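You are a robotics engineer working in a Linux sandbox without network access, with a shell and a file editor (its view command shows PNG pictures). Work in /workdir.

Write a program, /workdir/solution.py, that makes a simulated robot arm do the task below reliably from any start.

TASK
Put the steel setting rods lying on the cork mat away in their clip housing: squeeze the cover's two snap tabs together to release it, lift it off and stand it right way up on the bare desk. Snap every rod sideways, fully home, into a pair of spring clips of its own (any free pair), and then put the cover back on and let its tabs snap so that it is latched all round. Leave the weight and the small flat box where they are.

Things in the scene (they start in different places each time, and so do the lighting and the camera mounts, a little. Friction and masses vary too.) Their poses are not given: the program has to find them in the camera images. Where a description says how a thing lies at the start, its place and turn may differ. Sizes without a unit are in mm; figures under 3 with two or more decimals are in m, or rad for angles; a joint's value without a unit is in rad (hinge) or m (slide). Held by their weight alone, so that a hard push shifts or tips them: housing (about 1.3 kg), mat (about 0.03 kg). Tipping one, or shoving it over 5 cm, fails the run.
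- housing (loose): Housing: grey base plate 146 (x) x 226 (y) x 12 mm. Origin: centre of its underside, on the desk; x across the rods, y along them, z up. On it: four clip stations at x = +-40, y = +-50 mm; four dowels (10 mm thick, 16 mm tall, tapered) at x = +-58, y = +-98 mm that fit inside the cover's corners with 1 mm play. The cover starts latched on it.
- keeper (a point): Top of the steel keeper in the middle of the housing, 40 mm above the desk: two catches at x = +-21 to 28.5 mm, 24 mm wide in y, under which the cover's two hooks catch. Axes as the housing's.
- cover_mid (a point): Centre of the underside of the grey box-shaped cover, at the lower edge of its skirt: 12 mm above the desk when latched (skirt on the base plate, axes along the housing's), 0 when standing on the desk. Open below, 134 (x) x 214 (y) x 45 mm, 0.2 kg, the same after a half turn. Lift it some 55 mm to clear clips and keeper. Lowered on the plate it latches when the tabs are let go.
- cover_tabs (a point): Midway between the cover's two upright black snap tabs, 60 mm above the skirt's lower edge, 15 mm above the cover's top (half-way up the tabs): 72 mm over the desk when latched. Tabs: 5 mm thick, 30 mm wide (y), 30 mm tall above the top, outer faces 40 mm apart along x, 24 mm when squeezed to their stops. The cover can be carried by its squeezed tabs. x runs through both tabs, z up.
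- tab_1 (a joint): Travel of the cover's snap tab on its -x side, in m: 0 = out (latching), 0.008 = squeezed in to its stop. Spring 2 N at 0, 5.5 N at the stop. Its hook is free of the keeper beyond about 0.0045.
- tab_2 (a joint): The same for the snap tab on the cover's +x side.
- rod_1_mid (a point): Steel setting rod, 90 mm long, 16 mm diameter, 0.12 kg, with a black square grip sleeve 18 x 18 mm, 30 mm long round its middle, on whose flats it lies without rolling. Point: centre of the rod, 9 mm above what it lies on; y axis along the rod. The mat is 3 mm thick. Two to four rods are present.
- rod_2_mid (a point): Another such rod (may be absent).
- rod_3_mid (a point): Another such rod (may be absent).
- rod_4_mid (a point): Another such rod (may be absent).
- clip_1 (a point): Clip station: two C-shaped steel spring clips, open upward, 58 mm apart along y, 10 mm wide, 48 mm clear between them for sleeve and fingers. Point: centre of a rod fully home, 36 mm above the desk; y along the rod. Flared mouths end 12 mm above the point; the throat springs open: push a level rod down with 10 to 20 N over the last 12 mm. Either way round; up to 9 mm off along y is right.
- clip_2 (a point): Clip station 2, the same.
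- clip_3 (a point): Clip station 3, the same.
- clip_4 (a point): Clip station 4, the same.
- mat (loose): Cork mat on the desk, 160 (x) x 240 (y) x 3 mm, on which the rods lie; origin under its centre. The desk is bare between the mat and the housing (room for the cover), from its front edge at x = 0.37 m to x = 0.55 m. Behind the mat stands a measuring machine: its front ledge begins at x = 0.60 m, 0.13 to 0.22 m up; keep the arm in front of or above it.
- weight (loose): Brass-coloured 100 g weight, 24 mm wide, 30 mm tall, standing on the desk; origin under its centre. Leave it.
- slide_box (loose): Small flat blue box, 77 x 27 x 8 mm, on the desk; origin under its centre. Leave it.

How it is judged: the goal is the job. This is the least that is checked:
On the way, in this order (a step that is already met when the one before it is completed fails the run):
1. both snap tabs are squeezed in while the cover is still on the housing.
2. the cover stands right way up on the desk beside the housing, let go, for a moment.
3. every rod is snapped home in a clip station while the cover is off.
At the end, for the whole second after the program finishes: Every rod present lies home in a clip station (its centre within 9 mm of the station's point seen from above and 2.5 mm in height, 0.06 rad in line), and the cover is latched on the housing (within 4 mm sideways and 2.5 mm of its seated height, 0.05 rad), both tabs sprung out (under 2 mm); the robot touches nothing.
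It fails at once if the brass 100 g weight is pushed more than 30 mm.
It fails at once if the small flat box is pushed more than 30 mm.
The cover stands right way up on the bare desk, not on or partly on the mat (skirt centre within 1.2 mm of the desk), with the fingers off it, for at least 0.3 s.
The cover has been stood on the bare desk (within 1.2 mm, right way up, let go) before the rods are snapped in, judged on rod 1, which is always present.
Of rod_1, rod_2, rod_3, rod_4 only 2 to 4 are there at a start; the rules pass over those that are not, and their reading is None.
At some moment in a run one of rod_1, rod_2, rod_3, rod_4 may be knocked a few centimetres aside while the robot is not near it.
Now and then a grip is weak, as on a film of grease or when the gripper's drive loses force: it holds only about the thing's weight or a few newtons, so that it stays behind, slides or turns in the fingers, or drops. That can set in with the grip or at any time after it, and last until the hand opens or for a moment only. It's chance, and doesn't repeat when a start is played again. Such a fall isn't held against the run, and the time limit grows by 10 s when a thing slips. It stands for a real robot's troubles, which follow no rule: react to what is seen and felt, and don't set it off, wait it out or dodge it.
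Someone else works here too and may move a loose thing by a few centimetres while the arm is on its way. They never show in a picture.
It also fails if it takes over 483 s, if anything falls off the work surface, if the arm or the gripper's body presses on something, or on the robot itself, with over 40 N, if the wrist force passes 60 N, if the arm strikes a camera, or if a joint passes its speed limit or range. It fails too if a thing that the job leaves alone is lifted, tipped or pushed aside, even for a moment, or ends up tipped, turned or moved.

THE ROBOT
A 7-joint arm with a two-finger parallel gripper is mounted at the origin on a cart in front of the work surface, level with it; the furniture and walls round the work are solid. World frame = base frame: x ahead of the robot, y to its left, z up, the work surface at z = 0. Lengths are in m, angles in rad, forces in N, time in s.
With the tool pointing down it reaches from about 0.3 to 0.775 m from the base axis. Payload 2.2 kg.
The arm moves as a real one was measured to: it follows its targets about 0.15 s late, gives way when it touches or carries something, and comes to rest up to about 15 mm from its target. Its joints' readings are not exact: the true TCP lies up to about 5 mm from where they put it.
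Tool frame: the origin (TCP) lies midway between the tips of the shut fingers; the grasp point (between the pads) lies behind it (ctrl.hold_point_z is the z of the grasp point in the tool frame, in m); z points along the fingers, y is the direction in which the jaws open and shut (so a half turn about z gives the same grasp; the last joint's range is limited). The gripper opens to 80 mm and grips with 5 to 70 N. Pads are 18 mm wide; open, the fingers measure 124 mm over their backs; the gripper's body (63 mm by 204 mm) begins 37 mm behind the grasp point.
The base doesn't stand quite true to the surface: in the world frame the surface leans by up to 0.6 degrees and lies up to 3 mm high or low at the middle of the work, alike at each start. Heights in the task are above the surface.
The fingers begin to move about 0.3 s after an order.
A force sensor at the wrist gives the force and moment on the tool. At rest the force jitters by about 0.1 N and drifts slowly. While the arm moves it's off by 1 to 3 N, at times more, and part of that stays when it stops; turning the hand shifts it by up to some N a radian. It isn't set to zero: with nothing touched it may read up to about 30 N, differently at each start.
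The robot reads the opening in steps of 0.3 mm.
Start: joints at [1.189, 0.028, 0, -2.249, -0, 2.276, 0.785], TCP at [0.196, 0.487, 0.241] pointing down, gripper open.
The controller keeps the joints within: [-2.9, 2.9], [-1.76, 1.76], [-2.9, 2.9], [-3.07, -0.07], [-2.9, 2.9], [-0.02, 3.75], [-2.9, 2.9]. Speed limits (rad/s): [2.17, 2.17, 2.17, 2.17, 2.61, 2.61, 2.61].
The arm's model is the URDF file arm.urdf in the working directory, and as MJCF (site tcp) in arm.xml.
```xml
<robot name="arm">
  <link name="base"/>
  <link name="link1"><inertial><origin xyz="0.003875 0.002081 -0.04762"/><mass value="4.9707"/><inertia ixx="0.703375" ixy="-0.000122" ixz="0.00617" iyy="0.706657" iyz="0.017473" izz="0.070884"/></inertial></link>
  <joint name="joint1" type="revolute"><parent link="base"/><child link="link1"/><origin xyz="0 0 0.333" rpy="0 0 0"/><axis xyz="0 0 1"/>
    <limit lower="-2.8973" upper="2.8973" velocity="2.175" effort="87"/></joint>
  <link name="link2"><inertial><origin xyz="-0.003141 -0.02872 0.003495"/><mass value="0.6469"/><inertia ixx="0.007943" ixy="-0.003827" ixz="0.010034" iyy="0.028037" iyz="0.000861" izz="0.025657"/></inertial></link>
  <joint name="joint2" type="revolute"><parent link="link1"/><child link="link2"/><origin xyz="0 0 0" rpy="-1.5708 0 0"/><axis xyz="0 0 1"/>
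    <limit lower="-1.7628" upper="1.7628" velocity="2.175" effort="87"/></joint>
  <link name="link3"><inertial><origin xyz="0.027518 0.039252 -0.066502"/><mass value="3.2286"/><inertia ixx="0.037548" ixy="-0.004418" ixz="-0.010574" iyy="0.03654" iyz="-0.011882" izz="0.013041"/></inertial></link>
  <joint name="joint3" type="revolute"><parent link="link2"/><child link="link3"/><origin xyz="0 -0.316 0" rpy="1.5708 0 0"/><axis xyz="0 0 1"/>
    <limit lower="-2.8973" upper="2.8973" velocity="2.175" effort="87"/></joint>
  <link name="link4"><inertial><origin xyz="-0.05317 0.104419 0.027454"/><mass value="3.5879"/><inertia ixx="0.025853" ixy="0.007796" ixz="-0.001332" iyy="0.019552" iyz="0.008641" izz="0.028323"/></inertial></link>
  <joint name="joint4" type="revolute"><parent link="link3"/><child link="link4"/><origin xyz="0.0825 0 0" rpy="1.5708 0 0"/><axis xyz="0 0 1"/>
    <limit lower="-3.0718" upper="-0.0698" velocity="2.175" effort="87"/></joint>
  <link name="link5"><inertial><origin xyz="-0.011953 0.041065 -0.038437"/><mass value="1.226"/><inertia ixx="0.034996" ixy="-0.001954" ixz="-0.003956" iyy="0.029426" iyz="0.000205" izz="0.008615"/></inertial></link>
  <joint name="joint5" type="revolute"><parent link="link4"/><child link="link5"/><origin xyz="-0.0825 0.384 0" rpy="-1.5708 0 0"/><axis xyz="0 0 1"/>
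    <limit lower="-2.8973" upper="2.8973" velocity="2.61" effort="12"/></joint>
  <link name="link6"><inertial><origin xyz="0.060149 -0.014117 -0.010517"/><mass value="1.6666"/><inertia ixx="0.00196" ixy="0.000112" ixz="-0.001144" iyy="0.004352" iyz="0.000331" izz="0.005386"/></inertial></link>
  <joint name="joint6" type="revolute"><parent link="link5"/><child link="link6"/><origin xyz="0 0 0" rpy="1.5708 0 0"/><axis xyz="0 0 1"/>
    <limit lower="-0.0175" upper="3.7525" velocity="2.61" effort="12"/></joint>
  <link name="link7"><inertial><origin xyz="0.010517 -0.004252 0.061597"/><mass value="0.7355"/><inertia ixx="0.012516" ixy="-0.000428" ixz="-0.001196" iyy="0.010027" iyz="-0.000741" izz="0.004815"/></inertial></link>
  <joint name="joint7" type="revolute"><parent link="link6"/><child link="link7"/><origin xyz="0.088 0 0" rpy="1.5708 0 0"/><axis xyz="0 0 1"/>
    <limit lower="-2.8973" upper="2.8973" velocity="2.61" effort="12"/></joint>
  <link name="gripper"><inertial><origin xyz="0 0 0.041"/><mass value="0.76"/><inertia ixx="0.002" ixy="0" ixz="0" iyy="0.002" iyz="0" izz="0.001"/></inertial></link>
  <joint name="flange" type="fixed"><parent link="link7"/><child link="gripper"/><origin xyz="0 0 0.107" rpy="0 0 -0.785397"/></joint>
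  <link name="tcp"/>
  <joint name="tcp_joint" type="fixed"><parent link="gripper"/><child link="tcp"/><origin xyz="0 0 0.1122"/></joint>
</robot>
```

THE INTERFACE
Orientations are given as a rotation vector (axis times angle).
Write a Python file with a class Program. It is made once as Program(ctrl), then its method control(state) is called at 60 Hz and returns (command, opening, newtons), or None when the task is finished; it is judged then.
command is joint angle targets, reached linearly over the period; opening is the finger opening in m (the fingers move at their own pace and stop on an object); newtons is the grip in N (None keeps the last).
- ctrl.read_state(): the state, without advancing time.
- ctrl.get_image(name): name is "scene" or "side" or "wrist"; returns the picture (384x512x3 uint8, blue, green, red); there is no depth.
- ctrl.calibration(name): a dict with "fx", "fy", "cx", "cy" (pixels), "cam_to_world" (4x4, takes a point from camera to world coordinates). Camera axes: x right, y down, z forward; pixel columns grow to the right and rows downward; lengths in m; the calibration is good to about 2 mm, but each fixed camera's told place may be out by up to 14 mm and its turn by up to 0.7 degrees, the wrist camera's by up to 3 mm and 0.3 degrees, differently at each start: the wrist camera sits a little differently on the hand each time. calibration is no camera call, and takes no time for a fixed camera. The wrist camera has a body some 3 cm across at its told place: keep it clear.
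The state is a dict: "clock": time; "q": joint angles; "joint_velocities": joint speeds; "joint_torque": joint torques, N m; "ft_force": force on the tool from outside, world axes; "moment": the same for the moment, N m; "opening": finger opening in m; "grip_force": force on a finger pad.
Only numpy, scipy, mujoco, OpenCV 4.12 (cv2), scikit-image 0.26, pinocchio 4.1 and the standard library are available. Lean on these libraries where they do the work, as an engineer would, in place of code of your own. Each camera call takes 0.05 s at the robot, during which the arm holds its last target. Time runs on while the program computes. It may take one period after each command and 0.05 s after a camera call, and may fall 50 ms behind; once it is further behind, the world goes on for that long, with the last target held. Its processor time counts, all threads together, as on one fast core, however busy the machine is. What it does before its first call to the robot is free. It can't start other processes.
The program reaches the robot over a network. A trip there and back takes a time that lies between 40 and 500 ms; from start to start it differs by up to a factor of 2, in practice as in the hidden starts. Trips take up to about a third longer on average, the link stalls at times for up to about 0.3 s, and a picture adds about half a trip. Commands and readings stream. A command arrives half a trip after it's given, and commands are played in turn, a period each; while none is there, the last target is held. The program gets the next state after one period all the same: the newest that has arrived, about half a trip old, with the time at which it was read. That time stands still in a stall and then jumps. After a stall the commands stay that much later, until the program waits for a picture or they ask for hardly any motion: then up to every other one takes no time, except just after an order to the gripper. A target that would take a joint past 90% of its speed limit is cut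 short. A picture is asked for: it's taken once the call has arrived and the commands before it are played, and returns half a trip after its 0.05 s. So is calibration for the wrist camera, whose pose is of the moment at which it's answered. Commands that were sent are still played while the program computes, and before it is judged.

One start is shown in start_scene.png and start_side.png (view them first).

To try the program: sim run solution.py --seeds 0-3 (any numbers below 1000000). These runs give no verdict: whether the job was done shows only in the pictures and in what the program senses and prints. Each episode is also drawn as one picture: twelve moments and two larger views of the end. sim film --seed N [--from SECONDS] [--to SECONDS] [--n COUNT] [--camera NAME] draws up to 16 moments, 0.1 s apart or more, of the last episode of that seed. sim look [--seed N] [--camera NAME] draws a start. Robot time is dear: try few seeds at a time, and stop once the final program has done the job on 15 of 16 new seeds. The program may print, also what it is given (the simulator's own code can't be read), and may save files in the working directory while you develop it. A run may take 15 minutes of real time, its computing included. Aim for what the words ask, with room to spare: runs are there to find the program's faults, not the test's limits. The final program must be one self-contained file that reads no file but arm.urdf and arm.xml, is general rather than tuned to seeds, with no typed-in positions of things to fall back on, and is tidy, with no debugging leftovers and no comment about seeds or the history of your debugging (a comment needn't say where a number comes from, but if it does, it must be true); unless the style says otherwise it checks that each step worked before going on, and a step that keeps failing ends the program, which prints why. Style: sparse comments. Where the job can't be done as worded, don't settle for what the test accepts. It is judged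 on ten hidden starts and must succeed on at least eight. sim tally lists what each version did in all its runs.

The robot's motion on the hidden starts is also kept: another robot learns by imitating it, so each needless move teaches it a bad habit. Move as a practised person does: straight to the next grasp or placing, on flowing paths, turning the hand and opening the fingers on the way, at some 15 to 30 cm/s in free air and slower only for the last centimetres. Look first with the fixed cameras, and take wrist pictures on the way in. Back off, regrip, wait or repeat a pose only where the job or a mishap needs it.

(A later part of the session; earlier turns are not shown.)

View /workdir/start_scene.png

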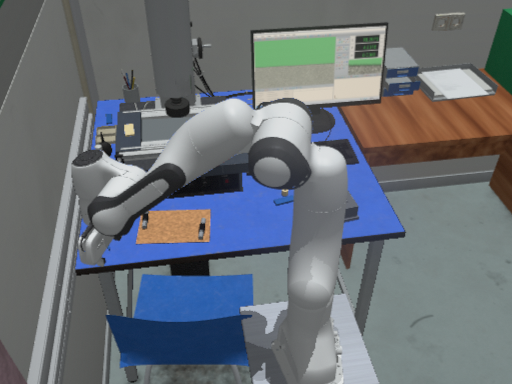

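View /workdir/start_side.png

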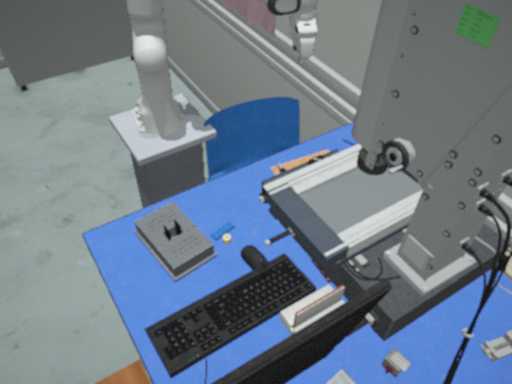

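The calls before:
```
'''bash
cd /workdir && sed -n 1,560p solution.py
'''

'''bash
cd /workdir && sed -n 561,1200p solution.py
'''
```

```text
"""Put the setting rods away in their clip housing: cover off, rods in, cover on."""

import functools
import itertools

import cv2
import mujoco
import numpy as np
from scipy.optimize import least_squares
from scipy.spatial.transform import Rotation
from skimage.feature import peak_local_max

cv2.setNumThreads(1)

DT = 1 / 60
TRIES = 4
CRUISE, NEAR, SLOW, CREEP = 0.27, 0.18, 0.085, 0.045
TURN_RATE = 1.4
FINGER_DELAY = 0.3
CARRY_Z = 0.115

DESK_LEAN = np.array([0.0015, -0.0085])
BARE_DESK_X = (0.37, 0.55)
LEDGE_X, LEDGE_END_Y, LEDGE_UNDERSIDE = 0.60, 0.0, 0.13

ROD_WEIGHT, COVER_WEIGHT = 1.2, 2.0
ROD_GRIP, TAB_GRIP, LOOSE_GRIP = 55, 25, 12
ROD_OPENING, TAB_OPENING = 0.038, 0.056
ROD_HELD, TABS_SQUEEZED = (0.012, 0.023), (0.017, 0.028)
ROD_TIP_DEPTH, TAB_TIP_HEIGHT = 0.005, 0.053
FINGER_ROOM = 0.019
SMALL_TURNS = np.arange(-3, 4) * 0.08
PLATE_TOP = 0.012
STATIONS = [(x, y, 0.036) for x in (-0.04, 0.04) for y in (-0.05, 0.05)]


class Failure(Exception):
    pass


# ---------------------------------------------------------------- geometry

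def frame(xyz=(0, 0, 0), yaw=0.0):
    T = np.eye(4)
    T[:2, :2] = [[np.cos(yaw), -np.sin(yaw)], [np.sin(yaw), np.cos(yaw)]]
    T[:3, 3] = xyz
    return T


def apply(T, points):
    return np.asarray(points) @ T[:3, :3].T + T[:3, 3]


def between(A, B):
    """Frame B as seen from frame A."""
    return np.linalg.inv(A) @ B


def heading(T):
    return np.arctan2(T[1, 0], T[0, 0])


def wrap(angle, period=2 * np.pi):
    return (angle + period / 2) % period - period / 2


def apart(A, B):
    return np.linalg.norm(A[:2, 3] - B[:2, 3])


def nudged(T, delta):
    """T shifted by delta[:3] and turned about its own origin by the rotation vector delta[3:]."""
    out = T.copy()
    out[:3, 3] += delta[:3]
    out[:3, :3] = cv2.Rodrigues(np.asarray(delta[3:], float))[0] @ T[:3, :3]
    return out


def on_desk(xy, yaw=0.0, height=0.0):
    """A frame level with the desk, which leans a little in the robot's frame."""
    z = DESK_LEAN[0] * xy[1] - DESK_LEAN[1] * (xy[0] - 0.53) + height
    return nudged(frame((xy[0], xy[1], z), yaw), [0, 0, 0, *DESK_LEAN, 0])


def over_desk(T):
    return between(on_desk(T[:2, 3]), T)


def at_desk_level(T):
    return on_desk(T[:2, 3], heading(T), 0.02)


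def tilt(T):
    return np.arccos(np.clip(T[2, 2], -1, 1))


def hand_frame(pose):
    """A hand pose is (x, y, z, lean about world x, lean about world y, yaw)."""
    return nudged(frame(pose[:3], pose[5]) @ np.diag([1.0, -1, -1, 1]), [0, 0, 0, pose[3], pose[4], 0])


def hand_pose(T, near_yaw):
    axis = np.cross([0, 0, -1], T[:3, 2])
    sine = np.linalg.norm(axis)
    lean = axis * np.arcsin(min(sine, 1)) / max(sine, 1e-9)
    yaw = heading(nudged(T, np.r_[0, 0, 0, -lean]))
    return np.r_[T[:3, 3], lean[:2], near_yaw + wrap(yaw - near_yaw)]


def in_hand(along, depth, pitch=0.0):
    """Tool-frame pose of a thing that lies lengthwise between the jaws."""
    T = np.array([[0, 1, 0, 0], [1, 0, 0, 0], [0, 0, -1, 0], [0, 0, 0, 1.0]])
    return nudged(T, [along, 0, depth, 0, pitch, 0])


def raised(pose, by):
    return pose + [0, 0, by, 0, 0, 0]


def at_height(pose, z):
    return raised(pose, z - pose[2])


def backed_off(pose, by):
    return pose - np.r_[by * hand_frame(pose)[:3, 2], 0, 0, 0]


def box(kind, x, y, z):
    """A convex part: its look and its corners. Sizes are (low, high) or a half width, in mm."""
    x, y, z = [v if isinstance(v, tuple) else (-v, v) for v in (x, y, z)]
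    return kind, np.array([(a, b, c) for a in x for b in y for c in z]) / 1000


def cylinder(kind, radius, ends):
    turn = np.linspace(0, 2 * np.pi, 24, endpoint=False)
    return kind, np.array([(radius * np.cos(a), b, radius * np.sin(a)) for a in turn for b in ends]) / 1000


def cover_parts(z, travel=0.0):
    tabs = [box("tab", (side * (15 - travel), side * (20 - travel)), 15, (z + 45, z + 75)) for side in (-1, 1)]
    return [box("grey", 67, 107, (z, z + 45))] + tabs


def clip_parts(kind, top):
    return [box(kind, (x - 13, x + 13), (y - 5, y + 5), (12, top)) for x in (-40, 40) for y in (-79, -21, 21, 79)]


def top_points(parts):
    """Points spread over the parts' top faces, to stand for them as obstacles."""
    points = []
    for _, corners in parts:
        low, high = corners.min(axis=0), corners.max(axis=0)
        xs, ys = (np.linspace(a, b, int((b - a) / 0.005) + 2) for a, b in zip(low[:2], high[:2]))
        points += [(x, y, high[2]) for x in xs for y in ys]
    return np.array(points)


PLATE = [box("grey", 72.7, 112.7, (0, 12))]
CLIP_FEET = clip_parts("black", 28)
COVER = cover_parts(0)
CLOSED = cover_parts(12) + PLATE
CLOSED_TABS_STUCK = cover_parts(12, travel=4.5) + PLATE
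MAT = [box("cork", 80, 120, (2.9, 3))]
ROD = [cylinder("ring", 8.2, [-19.2]), cylinder("ring", 8.2, [19.2]), box("black", 8.6, 14.8, 8.6),
       cylinder("steel", 8, (-45, -15)), cylinder("steel", 8, (15, 45))]
SLEEVE = ROD[:3]
HAND_BODY = box("grey", 32, 102, (-112, -46))[1]
ROD_TOP = top_points([box("steel", 9, 45, 9)])
COVER_TOP = top_points(COVER)
HOUSING_TOP = top_points(clip_parts("steel", 48) + [box("steel", x, 12, (12, 40)) for x in ((-29, -21), (21, 29))])


# ---------------------------------------------------------------- motion

class Arm:
    """Kinematics, and the target offsets that cancel the soft servo's lag, friction and give."""

    CART_STIFFNESS = np.array([750, 750, 750, 15, 15, 15.0])
    CART_DAMPING = np.array([37, 37, 37, 2, 2, 2.0])
    JOINT_STIFFNESS = np.array([40, 30, 50, 25, 35, 25, 10.0])
    JOINT_DAMPING = np.array([4, 6, 5, 5, 3, 2, 1.0])
    FRICTION = np.array([0.7, 1.2, 0.7, 0.88, 0.79, 0.94, 0.5])
    TORQUE_BIAS = np.array([-0.1, -0.22, 0, -0.33, 0.12, -0.03, 0.04])
    HAND_LOAD, HAND_LOAD_POINT = 2.5, (-0.09, -0.029, 0)
    READING_OFFSET = np.array([0, -1.6, 2, 2.2, 24.1, -12.3, 7]) / 1000
    SOLVED = [0, 1, 3, 4, 5, 6]

    def __init__(self):
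        self.model = mujoco.MjModel.from_xml_path("arm.xml")
        self.data = mujoco.MjData(self.model)
        self.flange = self.model.body("gripper").id

    def fk(self, q):
        self.data.qpos[:] = q + self.READING_OFFSET
        mujoco.mj_kinematics(self.model, self.data)
        mujoco.mj_comPos(self.model, self.data)
        T = np.eye(4)
        T[:3, :3] = self.data.site_xmat[0].reshape(3, 3)
        T[:3, 3] = self.data.site_xpos[0]
        return T

    def jacobian(self, point):
        J = np.zeros((6, 7))
        mujoco.mj_jac(self.model, self.data, J[:3], J[3:], np.array(point), self.flange)
        return J

    def ik(self, goal, q):
        q = q.copy()
        for _ in range(2):
            T = self.fk(q)
            turn = Rotation.from_matrix(goal[:3, :3] @ T[:3, :3].T).as_rotvec()
            J = self.jacobian(T[:3, 3])[:, self.SOLVED]
            q[self.SOLVED] += np.linalg.solve(J, np.r_[goal[:3, 3] - T[:3, 3], turn])
        return q

    def target(self, q, speed, acceleration, lift):
        """Joint target that makes the arm follow q while its TCP pulls upward with `lift` newtons."""
        T = self.fk(q)
        J = self.jacobian(self.data.xpos[self.flange])
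        stiffness = J.T * self.CART_STIFFNESS @ J + np.diag(self.JOINT_STIFFNESS)
        damping = J.T * self.CART_DAMPING @ J + np.diag(self.JOINT_DAMPING)
        torque = np.zeros(7)
        mujoco.mj_crb(self.model, self.data)
        mujoco.mj_mulM(self.model, self.data, torque, acceleration)
        torque += damping @ speed + self.FRICTION * np.tanh(speed / 0.004) + self.TORQUE_BIAS
        torque += self.jacobian(apply(T, self.HAND_LOAD_POINT))[2] * self.HAND_LOAD
        torque += self.jacobian(T[:3, 3])[2] * lift
        return q + np.linalg.solve(stiffness, torque)


def ledge_overlap(pose, camera):
    """How far the hand must draw back in x to keep its body, wrist and camera off the machine's ledge."""
    points = apply(hand_frame(pose), np.vstack([HAND_BODY, (0, 0, -0.125), (0, 0, -0.2), camera]))
    radius = np.r_[np.zeros(len(HAND_BODY)), 0.046, 0.05, 0.035]
    beside = np.maximum(LEDGE_END_Y - points[:, 1] - radius, 0)
    below = np.clip(LEDGE_UNDERSIDE - 0.006 - points[:, 2] - radius, 0, 0.015)
    return np.max(points[:, 0] + radius - (LEDGE_X - 0.006) - 1.5 * beside - 2.5 * below)


def taut(values):
    """The values with their dips filled in, as by a string stretched over them."""
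    for _ in range(10 * len(values)):
        values[1:-1] = np.maximum(values[1:-1], (values[:-2] + values[2:]) / 2)
    return values


def timed_path(start, legs, camera, blend):
    """Poses at 60 Hz through (pose, speed) legs, bent round the ledge, corners rounded over `blend` seconds."""
    poses, times = [start], [0.0]
    for goal, speed in legs:
        count = int(np.linalg.norm((goal - start) * [1, 1, 1, 0.1, 0.1, 0.1]) / 0.015) + 2
        line = np.linspace(start, goal, count)
        line[:, 0] -= taut(np.maximum([ledge_overlap(pose, camera) for pose in line], 0))
        for pose in line[1:]:
            step = pose - poses[-1]
            times.append(times[-1] + max(np.linalg.norm(step[:3]) / speed, np.linalg.norm(step[3:]) / TURN_RATE, 1e-6))
            poses.append(pose)
        start = goal
    window = np.hanning(int(blend / DT) + 2)[1:-1]
    clock = np.arange(-blend, times[-1] + blend + DT, DT)
    return np.column_stack([np.convolve(np.interp(clock, times, column), window / window.sum(), "valid")
                            for column in np.transpose(poses)])


# ---------------------------------------------------------------- vision

def ramp(value, low, high):
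    return np.clip((value - low) / (high - low), 0, 1)


def sample(layer, pixels):
    return cv2.remap(layer, pixels.astype(np.float32), None, cv2.INTER_LINEAR)


def step_down(profile):
    return (profile[:, :-6] + profile[:, 1:-5] + profile[:, 2:-4]
            - profile[:, 4:-2] - profile[:, 5:-1] - profile[:, 6:]) / 3


class View:
    """One picture with its camera; finds things by laying their parts' outlines on it."""

    def __init__(self, image, calibration, camera):
        self.image = image.astype(np.float32)
        self.focal = np.array([calibration["fx"], calibration["fy"]])
        self.centre = np.array([calibration["cx"], calibration["cy"]])
        self.camera = camera
        blue, green, red = cv2.split(self.image)
        top, low = np.maximum(np.maximum(blue, green), red), np.minimum(np.minimum(blue, green), red)
        grey = 1 - ramp((top - low) / (top + 20), 0.15, 0.4)
        self.tone = np.log(top + 8)
        black = 0.4 * grey - self.tone / 2
        self.maps = {"grey": grey, "steel": grey, "black": black, "tab": black,
                     "cork": ramp((red - blue) / (top + 20), 0.0, 0.3)}
        self.free = np.ones(image.shape[:2], np.float32)

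    @functools.cached_property
    def thin_lines(self):
        lines = cv2.morphologyEx(self.tone, cv2.MORPH_BLACKHAT, np.ones((7, 7), np.uint8))
        return 0.6 * cv2.dilate(lines, np.ones((5, 5), np.uint8))

    def local(self, points):
        return (points - self.camera[:3, 3]) @ self.camera[:3, :3]

    def project(self, points):
        p = self.local(points)
        return p[..., :2] / np.maximum(p[..., 2:], 1e-3) * self.focal + self.centre

    def scale(self, point):
        return self.focal[0] / self.local(point)[2]

    def on_level(self, pixel, z):
        ray = self.camera[:3, :3] @ np.r_[(pixel - self.centre) / self.focal, 1]
        return self.camera[:3, 3] + ray * (z - self.camera[2, 3]) / ray[2]

    def hide(self, points, margin=4):
        hull = cv2.convexHull(np.clip(self.project(points), -3000, 3000).astype(np.int32))
        cv2.fillConvexPoly(self.free, hull, 0)
        cv2.polylines(self.free, [hull], True, 0, 2 * margin)

    def ring_points(self, points, T):
        world = apply(T, points)
        sight = self.camera[:3, 3] - world
        outward = world - world.mean(axis=0)
        facing = (sight * outward).sum(1) > 0.45 * np.linalg.norm(sight, axis=1) * np.linalg.norm(outward, axis=1)
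        tangent = self.project(np.roll(world, 1, axis=0)) - self.project(np.roll(world, -1, axis=0))
        normals = tangent[:, ::-1] * [1, -1] / (np.linalg.norm(tangent, axis=1, keepdims=True) + 1e-9)
        return points[facing], normals[facing]

    def outline(self, parts, T, spacing):
        """For each part in sight: its index, outline points in the thing's frame, and outward image normals."""
        pixels = [self.project(apply(T, corners)).astype(np.float32) for _, corners in parts]
        hulls = [cv2.convexHull(p, returnPoints=False).ravel() for p in pixels]
        ranges = [np.linalg.norm(self.local(apply(T, corners.mean(axis=0)))) for _, corners in parts]
        for i, (kind, corners) in enumerate(parts):
            if kind == "ring":
                points, normals = self.ring_points(corners, T)
            else:
                a, b = hulls[i], np.roll(hulls[i], -1)
                side = pixels[i][b] - pixels[i][a]
                length = np.linalg.norm(side, axis=1) + 1e-6
                ends = np.cumsum(length)
                along = np.linspace(1e-3, ends[-1], int(np.clip(ends[-1] / spacing, 8, 300)), endpoint=False)
                k = np.minimum(np.searchsorted(ends, along), len(a) - 1)
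                points = corners[b[k]] + ((ends[k] - along) / length[k])[:, None] * (corners[a[k]] - corners[b[k]])
                normals = (side / length[:, None])[k][:, ::-1] * [1, -1]
                at = self.project(apply(T, points)) + normals
                # A tab goes on down through a window in the cover, so it has no lower edge.
                keep = (points[:, 2] > corners[:, 2].min() + 1e-4) | (kind != "tab")
                for j, (other, _) in enumerate(parts):
                    if j != i and other != "ring" and (kind not in ("black", "tab") or ranges[j] < ranges[i]):
                        hull = pixels[j][hulls[j]]
                        edge, to = np.roll(hull, -1, axis=0) - hull, at[:, None] - hull
                        keep &= (edge[:, 0] * to[..., 1] < edge[:, 1] * to[..., 0]).any(axis=1)
                points, normals = points[keep], normals[keep]
            if len(points):
                yield i, points, normals

    def search(self, parts, guess, reach, yaws, step):
        """Grid search round `guess` for the pose whose outline best parts the thing's colour from the rest."""
        xs, ys = (step * np.arange(-round(r / step), round(r / step) + 1) for r in np.broadcast_to(reach, 2))
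        shifts = np.array([(x, y, 0) for x in xs for y in ys])
        pitch = step * self.scale(guess[:3, 3])
        best = (-np.inf, guess)
        for yaw in yaws:
            T = guess @ frame(yaw=yaw)
            score, count = 0, 0
            for i, points, normals in self.outline(parts, T, max(3, 2 * pitch)):
                at = self.project(apply(T, points) + shifts[:, None])
                inner, outer = at - 0.55 * pitch * normals, at + 0.55 * pitch * normals
                if parts[i][0] == "ring":
                    contrast = sample(self.thin_lines, at)
                else:
                    contrast = sample(self.maps[parts[i][0]], inner) - sample(self.maps[parts[i][0]], outer)
                weight = np.sqrt(len(points))
                score += weight * (sample(self.free, inner) * sample(self.free, outer) * contrast).mean(axis=1)
                count += weight
            k = np.argmax(score)
            if score[k] / count > best[0]:
                best = (score[k] / count, nudged(T, np.r_[shifts[k], 0, 0, 0]))
        return best

    def edges(self, kind, at, normals, reach):
        """Along each normal: the sub-pixel offset of the edge, whether in sight, whether found."""
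        offsets = np.arange(-reach - 3, reach + 4)
        line = at[:, None] + offsets[:, None] * normals[:, None]
        free, tone = sample(self.free, line) > 0.99, sample(self.tone, line)
        if kind == "ring":
            strength = 1.2 * (np.minimum(tone[:, :-6], tone[:, 6:]) - tone[:, 3:-3])
        else:
            strength = step_down(sample(self.maps[kind], line))
        if kind == "steel":
            strength += np.minimum(2 * np.abs(step_down(tone)), 0.5)
        strength *= free[:, :-6] & free[:, 6:]
        k = np.argmax(strength * (1 - 0.3 * np.abs(offsets[3:-3]) / reach), axis=1)
        rows = np.arange(len(k))
        colour = sample(self.image, line)[rows[:, None], k[:, None] + np.arange(7)]
        if kind == "ring":
            depth = np.maximum(colour[:, ::6, 1].min(axis=1, keepdims=True) - colour[..., 1], 1e-3)
            shift = offsets[k] + depth @ np.arange(7) / depth.sum(axis=1)
        else:
            change = colour[:, 0] - colour[:, 6]
            inside = np.einsum("ijk,ik->ij", colour - colour[:, 6:], change) / ((change ** 2).sum(1)[:, None] + 1)
            shift = offsets[k] + np.clip(inside, 0, 1).sum(axis=1) - 0.5
        found = strength[rows, k] > (0.15 if kind in ("black", "tab") else 0.3)
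        return shift, free[:, reach] & free[:, reach + 6], found

    def fit(self, parts, guess, slack, reaches=(12, 6, 3), spacing=4):
        """Pose that lays the outline on the edges, and the matched share of each part (0 if out of sight).

        `slack` is how far the guess is expected to be out in each of x, y, z and the three turns.
        """
        slack, x = np.array(slack), np.zeros(6)
        for reach in reaches:
            T = nudged(guess, x * slack)
            rows, seen = [np.empty((0, 7))], np.zeros(len(parts))
            for i, points, normals in self.outline(parts, T, spacing):
                at = self.project(apply(T, points))
                stride = max(1.0, 0.0005 * self.scale(T[:3, 3])) if parts[i][0] == "ring" else 1.0
                shift, visible, found = self.edges(parts[i][0], at, stride * normals, round(reach / stride + 0.4))
                target = (at * normals).sum(axis=1) + stride * shift
                rows.append(np.column_stack([points, normals, target, np.full(len(at), i)])[visible & found])
                seen[i] = visible.sum()
            rows = np.vstack(rows)
            if len(rows) < 12:
                return guess, np.zeros(len(parts))

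            def residuals(x):
                at = self.project(apply(nudged(guess, x * slack), rows[:, :3]))
                return np.r_[(at * rows[:, 3:5]).sum(axis=1) - rows[:, 5], np.repeat(x / 4, 16)]

            result = least_squares(residuals, x, loss="cauchy", f_scale=reach / 4, max_nfev=6)
            x = result.x
        matched = np.bincount(rows[:, 6].astype(int), np.abs(result.fun[:len(rows)]) < 1.3, len(parts))
        return nudged(guess, x * slack), matched / np.maximum(seen, 4)

    def dark_spots(self, near):
        """Pixels at the middle of dark patches the size of a rod's sleeve at `near`."""
        scale = self.scale(near)
        shrink = max(1, int(scale * 0.002))
        tone, free = (cv2.resize(layer, None, fx=1 / shrink, fy=1 / shrink, interpolation=cv2.INTER_AREA)
                      for layer in (self.tone, self.free))
        scale /= shrink
        blobs = free * (cv2.GaussianBlur(tone, (0, 0), 0.016 * scale) - cv2.GaussianBlur(tone, (0, 0), 0.005 * scale))
        peaks = peak_local_max(blobs, max(2, int(0.008 * scale)), threshold_abs=0.25, exclude_border=False)
        return (peaks[:, ::-1] + 0.5) * shrink - 0.5


def slack(height, lean):
    return 0.03, 0.03, height, lean, lean, 0.3


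def fit_from_afar(view, parts, guess, reach, yaws, step):
    """Place and turn on the desk of a thing seen by a fixed camera, and the matched share of its first part."""
    _, T = view.search(parts, guess, reach, yaws, step)
    T, match = view.fit(parts, T, slack(0, 0), (6, 3, 2), 2)
    return T, match[0]


def scan_desk(view, parts, height=0.0):
    return fit_from_afar(view, parts, on_desk((0.54, 0), 0, height), (0.14, 0.42), np.arange(16) * np.pi / 16, 0.012)


def follow_from_afar(view, parts, last):
    return fit_from_afar(view, parts, last, 0.07, SMALL_TURNS, 0.007)


def correct_mount(view, opening):
    """The wrist camera's place on the hand, put right from where the fingertips show in a tool-frame view."""
    corners = np.array([(0.0065, 0.0015 - opening / 2, 0), (0.0065, opening / 2 - 0.002, 0)])
    found = []
    for side, (u, v) in zip((-1, 1), view.project(corners)):
        for reach in (24, 8, 3):
            top = np.array([(u + side * k, v) for k in range(18, 30)])
            v -= np.median(view.edges("black", top, np.tile([0, -1.0], (len(top), 1)), reach)[0])
            inner = np.array([(u, v + k) for k in range(34, 47)])
            u -= side * np.median(view.edges("black", inner, np.tile([-side, 0.0], (len(inner), 1)), reach)[0])
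        found.append((u, v))
    result = least_squares(lambda shift: (view.project(corners - shift) - found).ravel(), np.zeros(3))
    plausible = np.abs(result.fun).max() < 2.5 and np.abs(result.x).max() < 0.006
    return nudged(view.camera, np.r_[result.x, 0, 0, 0]) if plausible else view.camera


def is_rod(match):
    both_rings = min(match[:2]) > 0.45 and match[2] > 0.35
    return both_rings or (max(match[:2]) > 0.6 and np.mean(match[2:]) > 0.55)


def within(spot, T, half_sizes):
    return (np.abs(between(T, spot)[:2, 3]) < half_sizes).all()


def lies_on(spot, rod):
    return within(spot, rod, (0.013, 0.08))


def finger_room(rod, obstacles, along=0.0):
    """Free width on the -x and +x sides of a rod for fingers that take it `along` from its middle."""
    x, y, z = apply(np.linalg.inv(rod), obstacles).T
    beside = (np.abs(y - along) < 0.012) & (z > -ROD_TIP_DEPTH - 0.002)
    gap = np.abs(x) - 0.009 - 0.15 * np.maximum(z - 0.009, 0)
    return np.array([gap[beside & (side * x > 0)].min(initial=1.0) for side in (-1, 1)])


# ---------------------------------------------------------------- the job

class Program:
    def __init__(self, ctrl):
        self.ctrl = ctrl
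        self.arm = Arm()
        self.state = ctrl.read_state()
        self.pose = np.zeros(6)
        self.adopt_state()
        self.command = self.q.copy()
        self.opening, self.grip, self.lift = 0.08, TAB_GRIP, 0.0
        self.lens = self.mount = None
        self.housing = self.cover = self.mat = None
        self.housing_seen_at_yaw = None
        self.side_errors = []
        self.scene_error = np.zeros(3)
        self.filled = set()
        self.rods_known, self.rods_glimpsed = 2, 0
        self.rod_overhang = np.zeros(2)
        self.script = self.job()

    def control(self, state):
        self.state = state
        try:
            next(self.script)
        except StopIteration:
            return None
        except Failure as failure:
            print(f"Stopped: {failure}")
            return None
        return self.command, self.opening, self.grip

    def job(self):
        self.survey()
        yield from self.take_cover_off()
        yield from self.stow_rods()
        yield from self.put_cover_on()
        print(f"Done: {len(self.filled)} rods clipped in, cover latched.")

    # ---- senses

    def hand(self):
        return self.arm.fk(self.state["q"])

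    def adopt_state(self):
        self.q = self.state["q"].copy()
        self.pose = hand_pose(self.hand(), self.pose[5])

    def catch_up(self):
        """Wait until every command has been played; the state is then that of the arm at its last target."""
        self.ctrl.calibration("wrist")
        self.state = self.ctrl.read_state()

    def look(self, name):
        calibration = self.ctrl.calibration(name)
        camera = frame(self.scene_error if name == "scene" else np.zeros(3)) @ calibration["cam_to_world"]
```

```text
        view = View(self.ctrl.get_image(name), calibration, camera)
        self.state = self.ctrl.read_state()
        return view

    def look_wrist(self):
        for _ in range(TRIES):
            image = self.ctrl.get_image("wrist")
            self.state = self.ctrl.read_state()
            if np.abs(self.state["joint_velocities"]).max() < 0.03:
                break
        self.adopt_state()
        hand, half = self.hand(), 1000 * self.state["opening"] / 2
        view = View(image, self.lens, hand @ self.mount)
        for side in (-1, 1):
            tip = box("grey", 7.5, (side * (half - 1), side * (half + 13)), (-1, 0))[1]
            root = box("grey", 11, (side * (half - 1), side * (half + 28)), (-46, -30))[1]
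            view.hide(apply(hand, np.vstack([tip, root])))
        return view

    def gripping(self, limits):
        return limits[0] < self.state["opening"] < limits[1]

    def survey(self):
        self.housing, match = scan_desk(self.look("side"), CLOSED)
        if match < 0.4:
            raise Failure("the side camera does not show the housing")
        image = self.ctrl.get_image("wrist")
        self.lens = self.ctrl.calibration("wrist")
        self.state = self.ctrl.read_state()
        told = between(self.arm.fk(self.state["q"] - Arm.READING_OFFSET), self.lens["cam_to_world"])
        self.mount = correct_mount(View(image, self.lens, told), self.state["opening"])

    def find_mat(self, view):
        mat, match = scan_desk(view, MAT) if self.mat is None else follow_from_afar(view, MAT, self.mat)
        if match > 0.4:
            self.mat = mat
        elif self.mat is None:
            raise Failure("the scene camera does not show the mat")

    def rods_from_afar(self):
        """Rough poses, from the scene camera, of the rods on and round the mat."""
        view = self.look("scene")
        self.find_mat(view)
        rods = []
        for pixel in view.dark_spots(self.mat[:3, 3]):
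            spot = on_desk(view.on_level(pixel, 0.012), 0, 0.012)
            ahead, aside = spot[:2, 3] - self.mat[:2, 3]
            if -0.1 < ahead < 0.125 and abs(aside) < 0.22 and not within(spot, self.cover, (0.1, 0.12)):
                score, rod = view.search(ROD[2:], spot, 0.004, np.arange(16) * np.pi / 16, 0.004)
                tones = sample(view.tone, view.project(apply(rod, np.outer((0, -0.031, 0.031), (0, 1, 0))))[None])[0]
                if score > 0.25 and tones[1:].min() - tones[0] > 0.3 and not any(lies_on(rod, r) for r in rods):
                    rods.append(rod)
        self.rods_glimpsed = max(self.rods_glimpsed, len(self.filled) + len(rods))
        return rods

    def station(self, k):
        return self.housing @ frame(STATIONS[k])

    def rod_in_station(self, view, k):
        """The rod that lies in a station, home or perched on the clips' mouths, if the view shows one."""
        best, best_score = None, 0.0
        for height, along in itertools.product((0, 0.009), (0, -0.006, 0.006)):
            guess = self.station(k) @ frame((0, along, height))
            rod, match = view.fit(SLEEVE, guess, (0.0005, 0.003, 0.001, 0.005, 0.005, 0.01), (6, 3))
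            if match.sum() > best_score and match[:2].sum() > 0.95 and match[2] > 0.3:
                best, best_score = rod, match.sum()
            if best_score > 2.6:
                break
        return best

    def rod_at(self, view, pixel, anywhere):
        """The rod whose sleeve shows at `pixel`, or None; tries each height at which it could lie there."""
        spot = frame(view.on_level(pixel, 0.02))
        around = view.project(apply(spot, [(0.02, 0, 0), (-0.02, 0, 0), (0, 0.02, 0), (0, -0.02, 0)]))
        on_mat = sample(view.maps["cork"], around[None]).max() > 0.5
        cases = [(0.012 if on_mat else 0.009, ROD, slack(0.001, 0.004))]
        if anywhere and within(spot, self.cover, (0.1, 0.14)):
            cases.append((0.0545, SLEEVE, slack(0.0005, 0.01)))
        if anywhere and within(spot, self.housing, (0.1, 0.14)):
            cases += [(level, SLEEVE, slack(0.003, 0.1)) for level in (0.022, 0.036, 0.052)]
        fits = []
        for level, parts, play in cases:
            guess = on_desk(view.on_level(pixel, level + 0.004), 0, level)
            score, rod = view.search(parts, guess, 0.008, np.arange(14) * np.pi / 14, 0.002)
            if score > 0.2:
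                fits.append(view.fit(ROD, rod, play, (7, 4, 3)))
        return max((fit for fit in fits if is_rod(fit[1])), key=lambda fit: fit[1].sum(), default=[None])[0]

    def loose_rods(self, view, near, anywhere):
        """Rods in a wrist view that are not yet clipped in; with `anywhere`, also those on the housing or cover."""
        rods = []
        if anywhere and apart(near, self.housing) < 0.2:
            rods = [self.rod_in_station(view, k) for k in range(len(STATIONS)) if k not in self.filled]
            rods = [rod for rod in rods if rod is not None]
        clipped = [self.station(k) for k in self.filled]
        for pixel in view.dark_spots(near[:3, 3]):
            spot = frame(view.on_level(pixel, 0.02))
            off_limits = (not BARE_DESK_X[0] + 0.005 < spot[0, 3] < (0.72 if anywhere else 0.64)
                          or (not anywhere and within(spot, self.cover, (0.067, 0.107))))
            known = any(within(frame(view.on_level(pixel, rod[2, 3])), rod, (0.013, 0.04)) for rod in rods + clipped)
            rod = None if off_limits or known else self.rod_at(view, pixel, anywhere)
            if rod is not None and not any(lies_on(rod, other) for other in rods) \
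                    and not any(within(rod, station, (0.01, 0.02)) for station in clipped):
                rods.append(rod)
        return rods

    def obstacles(self, rods):
        rods = rods + [self.station(k) for k in self.filled]
        return np.vstack([apply(self.housing, HOUSING_TOP), apply(self.cover, COVER_TOP)]
                         + [apply(rod, ROD_TOP) for rod in rods])

    def refine_housing(self, view):
        stay_score, _ = view.search(PLATE + CLIP_FEET, self.housing, 0, [0], 0.005)
        score, guess = view.search(PLATE + CLIP_FEET, self.housing, 0.055, SMALL_TURNS, 0.005)
        housing, match = view.fit(PLATE, guess if score > 1.25 * stay_score else self.housing, slack(0, 0))
        if match[0] > 0.6:
            self.housing, self.housing_seen_at_yaw = housing, self.pose[5]
        return match[0] > 0.6

    def side_error(self):
        return np.median(self.side_errors, axis=0) if self.side_errors else np.zeros(6)

    def housing_from_side(self, hidden=()):
        """The open housing as the side camera places it, or None; `hidden` are things in the way."""
        view = self.look("side")
        for points in hidden:
            view.hide(points - self.side_error()[:3], 5)
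        housing, match = follow_from_afar(view, PLATE, self.housing)
        return housing if match > 0.5 else None

    def note_side_error(self, seen):
        if seen is not None:
            turn = wrap(heading(self.housing) - heading(seen), np.pi)
            self.side_errors.append(np.r_[self.housing[:3, 3] - seen[:3, 3], 0, 0, turn])

    # ---- movement

    def hold(self, seconds, lift=None):
        """Stay put while the upward pull changes to `lift`."""
        for pull in np.linspace(self.lift, self.lift if lift is None else lift, round(seconds / DT) + 1)[1:]:
            self.lift = pull
            self.command = self.arm.target(self.q, np.zeros(7), np.zeros(7), pull)
            yield

    def move(self, *legs, blend=0.45, lift=None, close=False, alarm=None):
        """Run through (pose, speed) legs without stopping; False if `alarm` cut the move short.

        The upward pull changes to `lift` towards the end; with `close` the fingers start shutting on arrival.
        """
        path = timed_path(self.pose, legs, self.mount[:3, 3], blend)
        last = len(path) - 1
        lifts = (self.lift, self.lift if lift is None else lift)
        speed, index, pace, stopping = np.zeros(7), 0.0, 1.0, False
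        while index < last and pace > 0:
            stopping = stopping or (alarm is not None and alarm())
            pace -= DT / 0.25 * stopping
            index = min(index + pace, last)
            whole = min(int(index), last - 1)
            self.pose = path[whole] + (index - whole) * (path[whole + 1] - path[whole])
            left = (last - index) * DT
            self.lift = np.interp(left, (0.05, 0.45), lifts[::-1])
            if close and not stopping and left < FINGER_DELAY + 0.05:
                self.opening = 0.0
            q = self.arm.ik(hand_frame(self.pose), self.q)
            new_speed = (q - self.q) / DT
            self.command = self.arm.target(q, new_speed, (new_speed - speed) / DT, self.lift)
            self.q, speed = q, new_speed
            yield
        yield from self.hold(0.05)
        if stopping:
            self.catch_up()
            self.adopt_state()
        return not stopping

    def pushed(self, newtons):
        """An alarm for the upward force on the hand rising by `newtons` from now."""
        rest = self.state["ft_force"][2]
        return lambda: self.state["ft_force"][2] - rest > newtons

    def pose_for(self, T, held, near_yaw=None, doubt=0.0):
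        """Hand pose that brings the held thing to T, whichever safe way round is nearer the present or given yaw."""
        near_yaw = self.pose[5] if near_yaw is None else near_yaw
        options = []
        for half_turn in (0, np.pi):
            pose = hand_pose(T @ frame(yaw=half_turn) @ np.linalg.inv(held), 0)
            wrist = wrap(np.pi / 4 + np.arctan2(pose[1], pose[0]) - pose[5])
            pose[5] = np.pi / 4 + np.arctan2(pose[1], pose[0]) - wrist
            overlap = max(ledge_overlap(raised(pose, 0.03), self.mount[:3, 3]) + doubt, 0)
            options.append((abs(pose[5] - near_yaw) + 200 * overlap + 100 * (abs(wrist) > 2.75), pose))
        return min(options, key=lambda option: option[0])[1]

    def over_to(self, goal, z=CARRY_Z):
        """Legs that rise to `z`, cross over and end at `goal`."""
        legs = [(goal, CRUISE)]
        distance = np.linalg.norm(goal[:2] - self.pose[:2])
        if distance < 0.06:
            z = min(z, goal[2])
        if goal[2] < z:
            legs.insert(0, (at_height(goal + (self.pose - goal) * 0.03 / distance, z), CRUISE))
        if self.pose[2] < z - 0.01:
            clear = at_height(self.pose, min(self.pose[2] + 0.055, z))
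            onward = at_height(self.pose + (goal - self.pose) * min(0.06 / (distance + 1e-6), 0.5), z)
            legs[:0] = [(clear, NEAR), (onward, CRUISE)]
        return legs

    def finish_grip(self, limits):
        """Wait for the closing fingers to come to rest; True if they hold something of the expected width."""
        still = self.state
        for _ in range(int(3 / DT)):
            if abs(self.state["opening"] - still["opening"]) > 0.0004:
                still = self.state
            shut = self.state["grip_force"] > 1 or self.state["opening"] < 0.003
            firm = self.gripping(limits) and self.state["grip_force"] > 0.8 * self.grip
            if firm or (shut and self.state["clock"] - still["clock"] > 0.2):
                break
            yield
        self.adopt_state()
        return self.gripping(limits)

    def let_go(self, opening):
        self.opening, self.grip = opening, max(self.grip, TAB_GRIP)
        yield from self.hold(FINGER_DELAY - 0.05, lift=0.0)

    def finish_opening(self):
        for _ in range(int(3 / DT)):
            if self.state["opening"] > self.opening - 0.008:
                break
            yield
        self.adopt_state()

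    def held_pose(self, T):
        """Where a thing that lay at T is in the hand, now that the jaws have centred and squared it."""
        offset = between(self.hand(), T)
        return in_hand(offset[0, 3], offset[2, 3], np.arctan2(-offset[0, 2], -offset[2, 2]))

    def carry(self, legs, held, limits, lift=None):
        """Take a held thing along `legs`. Returns None, or where it was if the fingers lost it."""
        last = self.hand() @ held

        def lost():
            if self.state["opening"] > limits[0] and self.state["grip_force"] > 0.5:
                last[:] = self.hand() @ held
            return self.state["opening"] <= limits[0]

        yield from self.move(*legs, lift=lift, alarm=lost)
        return last if lost() else None

    # ---- cover

    def find_cover(self, height):
        """Go above the cover's tabs and measure it; returns whether it lies latched on the housing."""
        self.opening = TAB_OPENING
        guess = self.cover
        for wide in (False, True, False, True):
            level = on_desk(guess[:2, 3], heading(guess), min(guess[2, 3], 0.03))
            hover = self.pose_for(level, in_hand(0, TAB_TIP_HEIGHT))
            yield from self.move(*self.over_to(raised(hover, 0.19 if wide else height)))
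            quality, cover, latched = self.measure_cover(self.look_wrist(), level, wide)
            if quality > 0.62:
                self.cover = cover
                if latched:
                    self.housing = on_desk(cover[:2, 3], heading(cover), over_desk(cover)[2, 3] - PLATE_TOP)
                return latched
            if wide:
                guess, _ = scan_desk(self.look("side"), COVER, height=0.015)
        raise Failure("the cover cannot be found lying right way up")

    def measure_cover(self, view, guess, wide):
        """(quality, pose, latched) for the likeliest of: on the housing, flat on the desk, lying askew."""
        flat, askew = (slack(0.002, 0.002), (12, 6, 3)), (slack(0.03, 0.3), (30, 20, 12, 6, 3))
        on_housing = [CLOSED, CLOSED_TABS_STUCK] if apart(guess, self.housing) < 0.09 else []
        cases = [(parts, 0, flat) for parts in on_housing + [COVER]]
        cases += [(COVER, level, askew) for level in (0.015, 0.03, 0.045)]
        yaws = np.arange(-9, 9) * np.pi / 18 if wide else SMALL_TURNS
        fits = []
        for parts, level, tolerance in cases:
            start = on_desk(guess[:2, 3], heading(guess), level)
            _, T = view.search(parts, start, 0.09 if wide else 0.052, yaws, 0.006 if wide else 0.004)
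            T, match = view.fit(parts, T, *tolerance)
            offset = over_desk(T)
            latched = parts is CLOSED and match[1:3].min() > 0.45 and abs(offset[2, 3]) < 0.002 and tilt(offset) < 0.015
            quality = (match[0] + match[1:3].mean()) / 2
            fits.append((quality, T if parts is COVER else T @ frame((0, 0, PLATE_TOP)), latched))
            if quality > 0.72:
                break
        return max(fits, key=lambda fit: fit[0])

    def reach_for_tabs(self):
        """Go down round the tabs and start squeezing; False if the fingers ran into something."""
        self.grip = TAB_GRIP
        grasp = self.pose_for(self.cover, in_hand(0, TAB_TIP_HEIGHT))
        return (yield from self.move((backed_off(grasp, 0.035), NEAR), (grasp, SLOW), close=True,
< truncated lines 293-303 >
...using, PLATE[0][1])[:, 1].max()
        spare = apply(self.mat, MAT[0][1])[:, 1].min() - housing_edge - 0.214
        if spare < 0.04:
            raise Failure("there is no room for the cover between the housing and the mat")
        return on_desk((np.mean(BARE_DESK_X), housing_edge + min(0.04, spare / 2) + 0.107))

    def stands_on_desk(self):
        offset = over_desk(self.cover)
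        return (apart(self.cover, self.cover_place()) < 0.015 and abs(wrap(heading(self.cover), np.pi)) < 0.08
                and abs(offset[2, 3]) < 0.003 and tilt(offset) < 0.012)

    def stand_cover(self, held):
        """Carry the gripped cover to the bare desk; True if it is felt to land there flat."""
        down = self.pose_for(self.cover_place(), held, near_yaw=np.pi / 2)
        top = max(self.pose[2] + 0.04, down[2] + PLATE_TOP + 0.075)
        legs = [(raised(self.pose, 0.02), SLOW), (at_height(self.pose, top), NEAR),
                (at_height(down + (self.pose - down) * 0.1, top), CRUISE), (raised(down, 0.05), CRUISE),
                (raised(down, 0.015), NEAR), (raised(down, -0.001), CREEP)]
        if not (yield from self.carry_cover(legs, held, lift=-2.0)):
            return False
        self.catch_up()
        return self.gripping(TABS_SQUEEZED) and abs(self.hand()[2, 3] - down[2]) < 0.003

    def take_cover_off(self):
        self.cover = self.housing @ frame((0, 0, PLATE_TOP))
        yield from self.find_cover(0.085)
        for _ in range(TRIES):
            stood = False
            reached = yield from self.reach_for_tabs()
            self.rods_from_afar()
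            if reached and (yield from self.finish_grip(TABS_SQUEEZED)):
                stood = yield from self.stand_cover(self.held_pose(self.cover))
            yield from self.let_go(TAB_OPENING)
            if stood:
                return
            yield from self.finish_opening()
            yield from self.find_cover(0.085)
            if self.stands_on_desk():
                return
        raise Failure("the cover could not be lifted off and stood on the desk")

    def seat_cover(self, held):
        """Carry the gripped cover over the housing and press it on the plate; True if it went all the way down."""
        def seat(shift=0.0):
            return self.pose_for(self.housing @ frame((0, shift, PLATE_TOP)), held, self.housing_seen_at_yaw)

        hover = raised(seat(), 0.068)
        legs = [(at_height(self.pose, hover[2] - 0.02), NEAR),
                (at_height(self.pose + (hover - self.pose) * 0.1, hover[2]), CRUISE), (hover, CRUISE)]
        if not (yield from self.carry_cover(legs, held)):
            return False
        seen = self.housing_from_side([apply(self.cover, COVER[0][1]), apply(hand_frame(self.pose), HAND_BODY)])
        self.adopt_state()
        if not self.gripping(TABS_SQUEEZED):
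            return False
        if seen is not None and apart(nudged(seen, self.side_error()), self.housing) > 0.01:
            self.housing = nudged(seen, self.side_error())
            yield from self.move((raised(seat(), 0.066), NEAR))

        # The skirt passes the rods' ends before the dowels guide it, so it gives way to a rod that sticks out.
        reach = np.maximum(self.rod_overhang - 0.005, 0)
        passing = seat(np.clip(reach[1] - reach[0], -0.0015, 0.0015))
        legs = [(raised(passing, 0.05), NEAR), (raised(passing, 0.02), SLOW), (seat(), CREEP)]
        yield from self.move(*legs, lift=-5.0, alarm=self.pushed(18))
        self.catch_up()
        self.cover = self.hand() @ held
        return self.hand()[2, 3] - seat()[2] < 0.003

    def put_cover_on(self):
        yield from self.find_cover(0.075)
        for _ in range(TRIES):
            flat = abs(over_desk(self.cover)[2, 3]) < 0.003 and tilt(over_desk(self.cover)) < 0.015
            start_over = False
            if (yield from self.reach_for_tabs()):
                if flat:
                    self.note_side_error(self.housing_from_side())
                if (yield from self.finish_grip(TABS_SQUEEZED)):
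                    held = self.held_pose(self.cover)
                    seated = flat and (yield from self.seat_cover(held))
                    if not seated and self.state["opening"] > TABS_SQUEEZED[0]:
                        self.adopt_state()
                        start_over = yield from self.stand_cover(held)
            yield from self.let_go(TAB_OPENING)
            yield from self.finish_opening()
            if start_over:
                yield from self.stow_rods()
            if (yield from self.find_cover(0.075)):
                return
        raise Failure("the cover would not latch on the housing")

    # ---- rods

    def find_rod(self, guess, anywhere, wide=False):
        """Go above `guess` and look. Returns the best rod to take there and the things round it, or None."""
        self.opening = ROD_OPENING
        hover = self.pose_for(on_desk(guess[:2, 3], heading(guess), guess[2, 3]), in_hand(0, 0), doubt=0.015)
        yield from self.move(*self.over_to(at_height(hover, 0.22 if wide else max(0.105, hover[2] + 0.085))))
        view = self.look_wrist()
        if apart(guess, self.housing) < 0.12:
            self.refine_housing(view)
        rods = self.loose_rods(view, guess, anywhere)
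        if not anywhere:
            self.rods_known = max(self.rods_known, len(self.filled) + len(rods))
        options = [(rod, self.obstacles([other for other in rods if other is not rod])) for rod in rods]
        return min(options, key=lambda o: apart(o[0], guess) + (finger_room(*o).min() < FINGER_ROOM), default=None)

    def rod_grasp(self, rod, along):
        """Hand pose for a rod, leaning back only as far as the machine's ledge demands."""
        for lean in np.arange(0, 0.56, 0.05):
            for pitch in (lean, -lean):
                pose = self.pose_for(rod @ frame((0, along, 0)), in_hand(0, -ROD_TIP_DEPTH, pitch))
                if max(ledge_overlap(backed_off(pose, by), self.mount[:3, 3]) for by in (0, 0.03)) < 0:
                    return pose
        raise Failure("a rod lies too far under the measuring machine")

    def drag_rod_clear(self, rod, side):
        """Draw a hemmed-in rod to its free side with the shut fingertips pressed on its sleeve."""
        self.opening = 0.0
        moved = rod @ frame((side * 0.028, 0, 0))
        start, end = (self.pose_for(T @ frame((side * 0.006, 0, 0)), in_hand(0, 0.009)) for T in (rod, moved))
        if (yield from self.move((raised(start, 0.03), NEAR), (start, CREEP), lift=-5.0, alarm=self.pushed(15))):
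            yield from self.move((end, SLOW), alarm=self.pushed(20))
        self.lift = 0.0
        yield from self.move((raised(self.pose, 0.025), NEAR))
        return moved

    def stow_rod(self, rod, obstacles):
        """Take one rod and clip it in. Returns None, or where to look for it if that went wrong."""
        along = max((0, -0.005, 0.005, -0.026, 0.026, -0.034, 0.034),
                    key=lambda a: min(finger_room(rod, obstacles, a).min(), FINGER_ROOM + 0.003))
        room = finger_room(rod, obstacles, along)
        if room.min() < FINGER_ROOM and room.max() > 0.03 and rod[2, 3] < 0.016:
            return (yield from self.drag_rod_clear(rod, 1 if room[1] > room[0] else -1))
        self.opening = np.clip(0.024 + 2 * (room.min() - FINGER_ROOM), 0.024, ROD_OPENING)
        self.grip = ROD_GRIP
        grasp = self.rod_grasp(rod, along)
        speed = SLOW if room.min() > 0.03 and rod[2, 3] < 0.016 else CREEP
        if not (yield from self.move((backed_off(grasp, 0.03), NEAR), (grasp, speed), close=True,
                                     alarm=self.pushed(10))):
            return rod
        seen = self.housing_from_side() if apart(rod, self.housing) > 0.3 else None
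        if not (yield from self.finish_grip(ROD_HELD)):
            return rod
        self.rods_known = max(self.rods_known, len(self.filled) + 1)
        held = self.held_pose(rod)
        self.lift = ROD_WEIGHT
        if abs(held[2, 1]) > 0.25 or abs(along) > 0.01:
            return (yield from self.lay_rod_down(held))
        return (yield from self.clip_rod(held, seen))

    def rod_as_held(self, view, held):
        """The rod's pose in the hand as the wrist camera shows it, or None if it has slid or turned too far."""
        camera, view.camera = view.camera, self.mount
        rod, match = view.fit(ROD, held, (0.004, 0.0005, 0.002, 0.003, 0.05, 0.003), (16, 8, 3))
        view.camera = camera
        moved = between(held, rod)
        if max(match[:2]) < 0.5 or tilt(moved) > 0.15 or np.abs(moved[:3, 3]).max() > 0.007:
            return None
        return nudged(held, [rod[0, 3] - held[0, 3], 0, 0, 0, 0, 0])

    def lay_rod_down(self, held):
        """Lay a badly held rod on the emptiest spot of the mat; a loosened grip lets it swing level."""
        yield from self.move((at_height(self.pose, max(self.pose[2], CARRY_Z)), NEAR))
        others = self.rods_from_afar()
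        spots = [apply(self.mat, (0, y, 0)) for y in np.arange(-4, 5) * 0.022]
        spot = max(spots, key=lambda s: min([0.07] + [abs(s[1] - other[1, 3]) for other in others]) - 0.01 * s[1])
        place = on_desk((min(spot[0], LEDGE_X - 0.11), spot[1]), np.pi / 2, 0.012)
        down = self.pose_for(place, held)
        fell = yield from self.carry(self.over_to(raised(down, 0.05), CARRY_Z + 0.025), held, ROD_HELD)
        if fell is not None:
            return at_desk_level(fell)
        self.grip = LOOSE_GRIP
        yield from self.move((raised(down, 0.003), CREEP), alarm=self.pushed(8))
        return place

    def clip_rod(self, held, seen):
        """Carry the gripped rod to a free station and snap it in. Returns None, or where to look for it."""
        k = min(set(range(len(STATIONS))) - self.filled, key=lambda k: apart(self.station(k), self.hand()))
        for hover_z in (CARRY_Z, 0.2):
            hover = at_height(self.pose_for(self.station(k), held), hover_z)
            ahead = hand_frame(hover)[:2, 0]
            if ahead @ (self.housing[:2, 3] - hover[:2]) > 0:
                hover[:2] -= 0.018 * ahead  # brings the plate's end out from behind the fingers
            fell = yield from self.carry(self.over_to(hover), held, ROD_HELD)
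            if fell is not None:
                return at_desk_level(fell)
            view = self.look_wrist()
            if not self.gripping(ROD_HELD):
                return self.station(k)
            in_fingers = self.rod_as_held(view, held)
            if in_fingers is None:
                return (yield from self.lay_rod_down(held))
            view.hide(apply(self.hand() @ held, box("grey", 10, 47, 10)[1]))
            if self.refine_housing(view):
                break
        else:
            raise Failure("the wrist camera does not show the housing")
        self.note_side_error(seen)

        home = self.pose_for(self.station(k), in_fingers)
        rest, too_hard = self.state["ft_force"][2], self.pushed(35)
        yield from self.move((raised(home, 0.034), NEAR), (raised(home, 0.014), SLOW), (home, CREEP), lift=-15.0,
                             alarm=lambda: too_hard() or self.state["opening"] < ROD_HELD[0])
        for harder in (22.0, 28.0, None):
            yield from self.hold(0.1)
            self.catch_up()
            short = self.hand()[2, 3] - home[2]
            if short < 0.003 or harder is None or too_hard() or not self.gripping(ROD_HELD):
                break
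            yield from self.hold(0.3, lift=-harder)
        if -0.006 < short < 0.003 and self.state["ft_force"][2] - rest > 7 and self.gripping(ROD_HELD):
            self.filled.add(k)
            return None
        return self.station(k)

    def check_stations(self):
        """Look at the whole housing. Returns None, or a station whose rod is not home, which is free again."""
        self.opening = TAB_OPENING
        yield from self.move(*self.over_to(self.pose_for(self.housing, in_hand(-0.015, 0.165))))
        view = self.look_wrist()
        if not self.refine_housing(view):
            raise Failure("the wrist camera does not show the housing")
        self.rod_overhang = np.zeros(2)
        for k in sorted(self.filled):
            rod = self.rod_in_station(view, k)
            offset = None if rod is None else between(self.station(k), rod)[:3, 3]
            if offset is None or (np.abs(offset) > (0.003, 0.0085, 0.0045)).any():
                self.filled.remove(k)
                return self.station(k)
            end = int(STATIONS[k][1] > 0)
            self.rod_overhang[end] = max(self.rod_overhang[end], offset[1] * np.sign(STATIONS[k][1]))
        return None

    def next_rod(self, stray, empty_spots):
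        """Find a rod to take: a stray one first, then those the scene camera shows, then any that is missing."""
        places = []
        if stray is not None:
            places = [(stray, True, False), (stray, True, True)]
        elif len(self.filled) < len(STATIONS):
            rods = [rod for rod in self.rods_from_afar() if all(apart(rod, spot) > 0.015 for spot in empty_spots)]
            places = [(rod, False, False) for rod in sorted(rods, key=lambda rod: rod[0, 3] + 0.2 * rod[1, 3])]
        if len(self.filled) < min(max(self.rods_known, self.rods_glimpsed), len(STATIONS)):
            beyond_mat = frame(self.mat[:3, 3] + (0, 0.15, 0))
            areas = [self.mat, beyond_mat, self.cover, self.housing]
            if stray is not None:
                areas.sort(key=lambda T: apart(T, stray))
            places += [(on_desk(T[:2, 3], np.pi / 2), True, True) for T in areas]
        yield from self.finish_opening()
        for guess, anywhere, wide in places:
            found = yield from self.find_rod(guess, anywhere, wide)
            if found is not None and (wide or apart(found[0], guess) > 0.08):
                found = yield from self.find_rod(found[0], True)
            if found is not None:
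                if not anywhere and apart(found[0], guess) < 0.05:
                    self.scene_error[:2] += found[0][:2, 3] - guess[:2, 3]
                return found
            if not anywhere:
                empty_spots.append(guess)
        if len(self.filled) < self.rods_known:
            raise Failure("a rod is missing and cannot be found")
        return None

    def stow_rods(self):
        """Clip in rods until none is left and all are seen home. Starts while the fingers open."""
        stray, setbacks, empty_spots = None, 0, []
        while setbacks < 2 * TRIES:
            found = yield from self.next_rod(stray, empty_spots)
            if found is None:
                stray = yield from self.check_stations()
                if stray is None:
                    return
            else:
                stray = yield from self.stow_rod(*found)
                yield from self.let_go(ROD_OPENING)
            setbacks += stray is not None
        raise Failure("a rod keeps failing to snap home")
```

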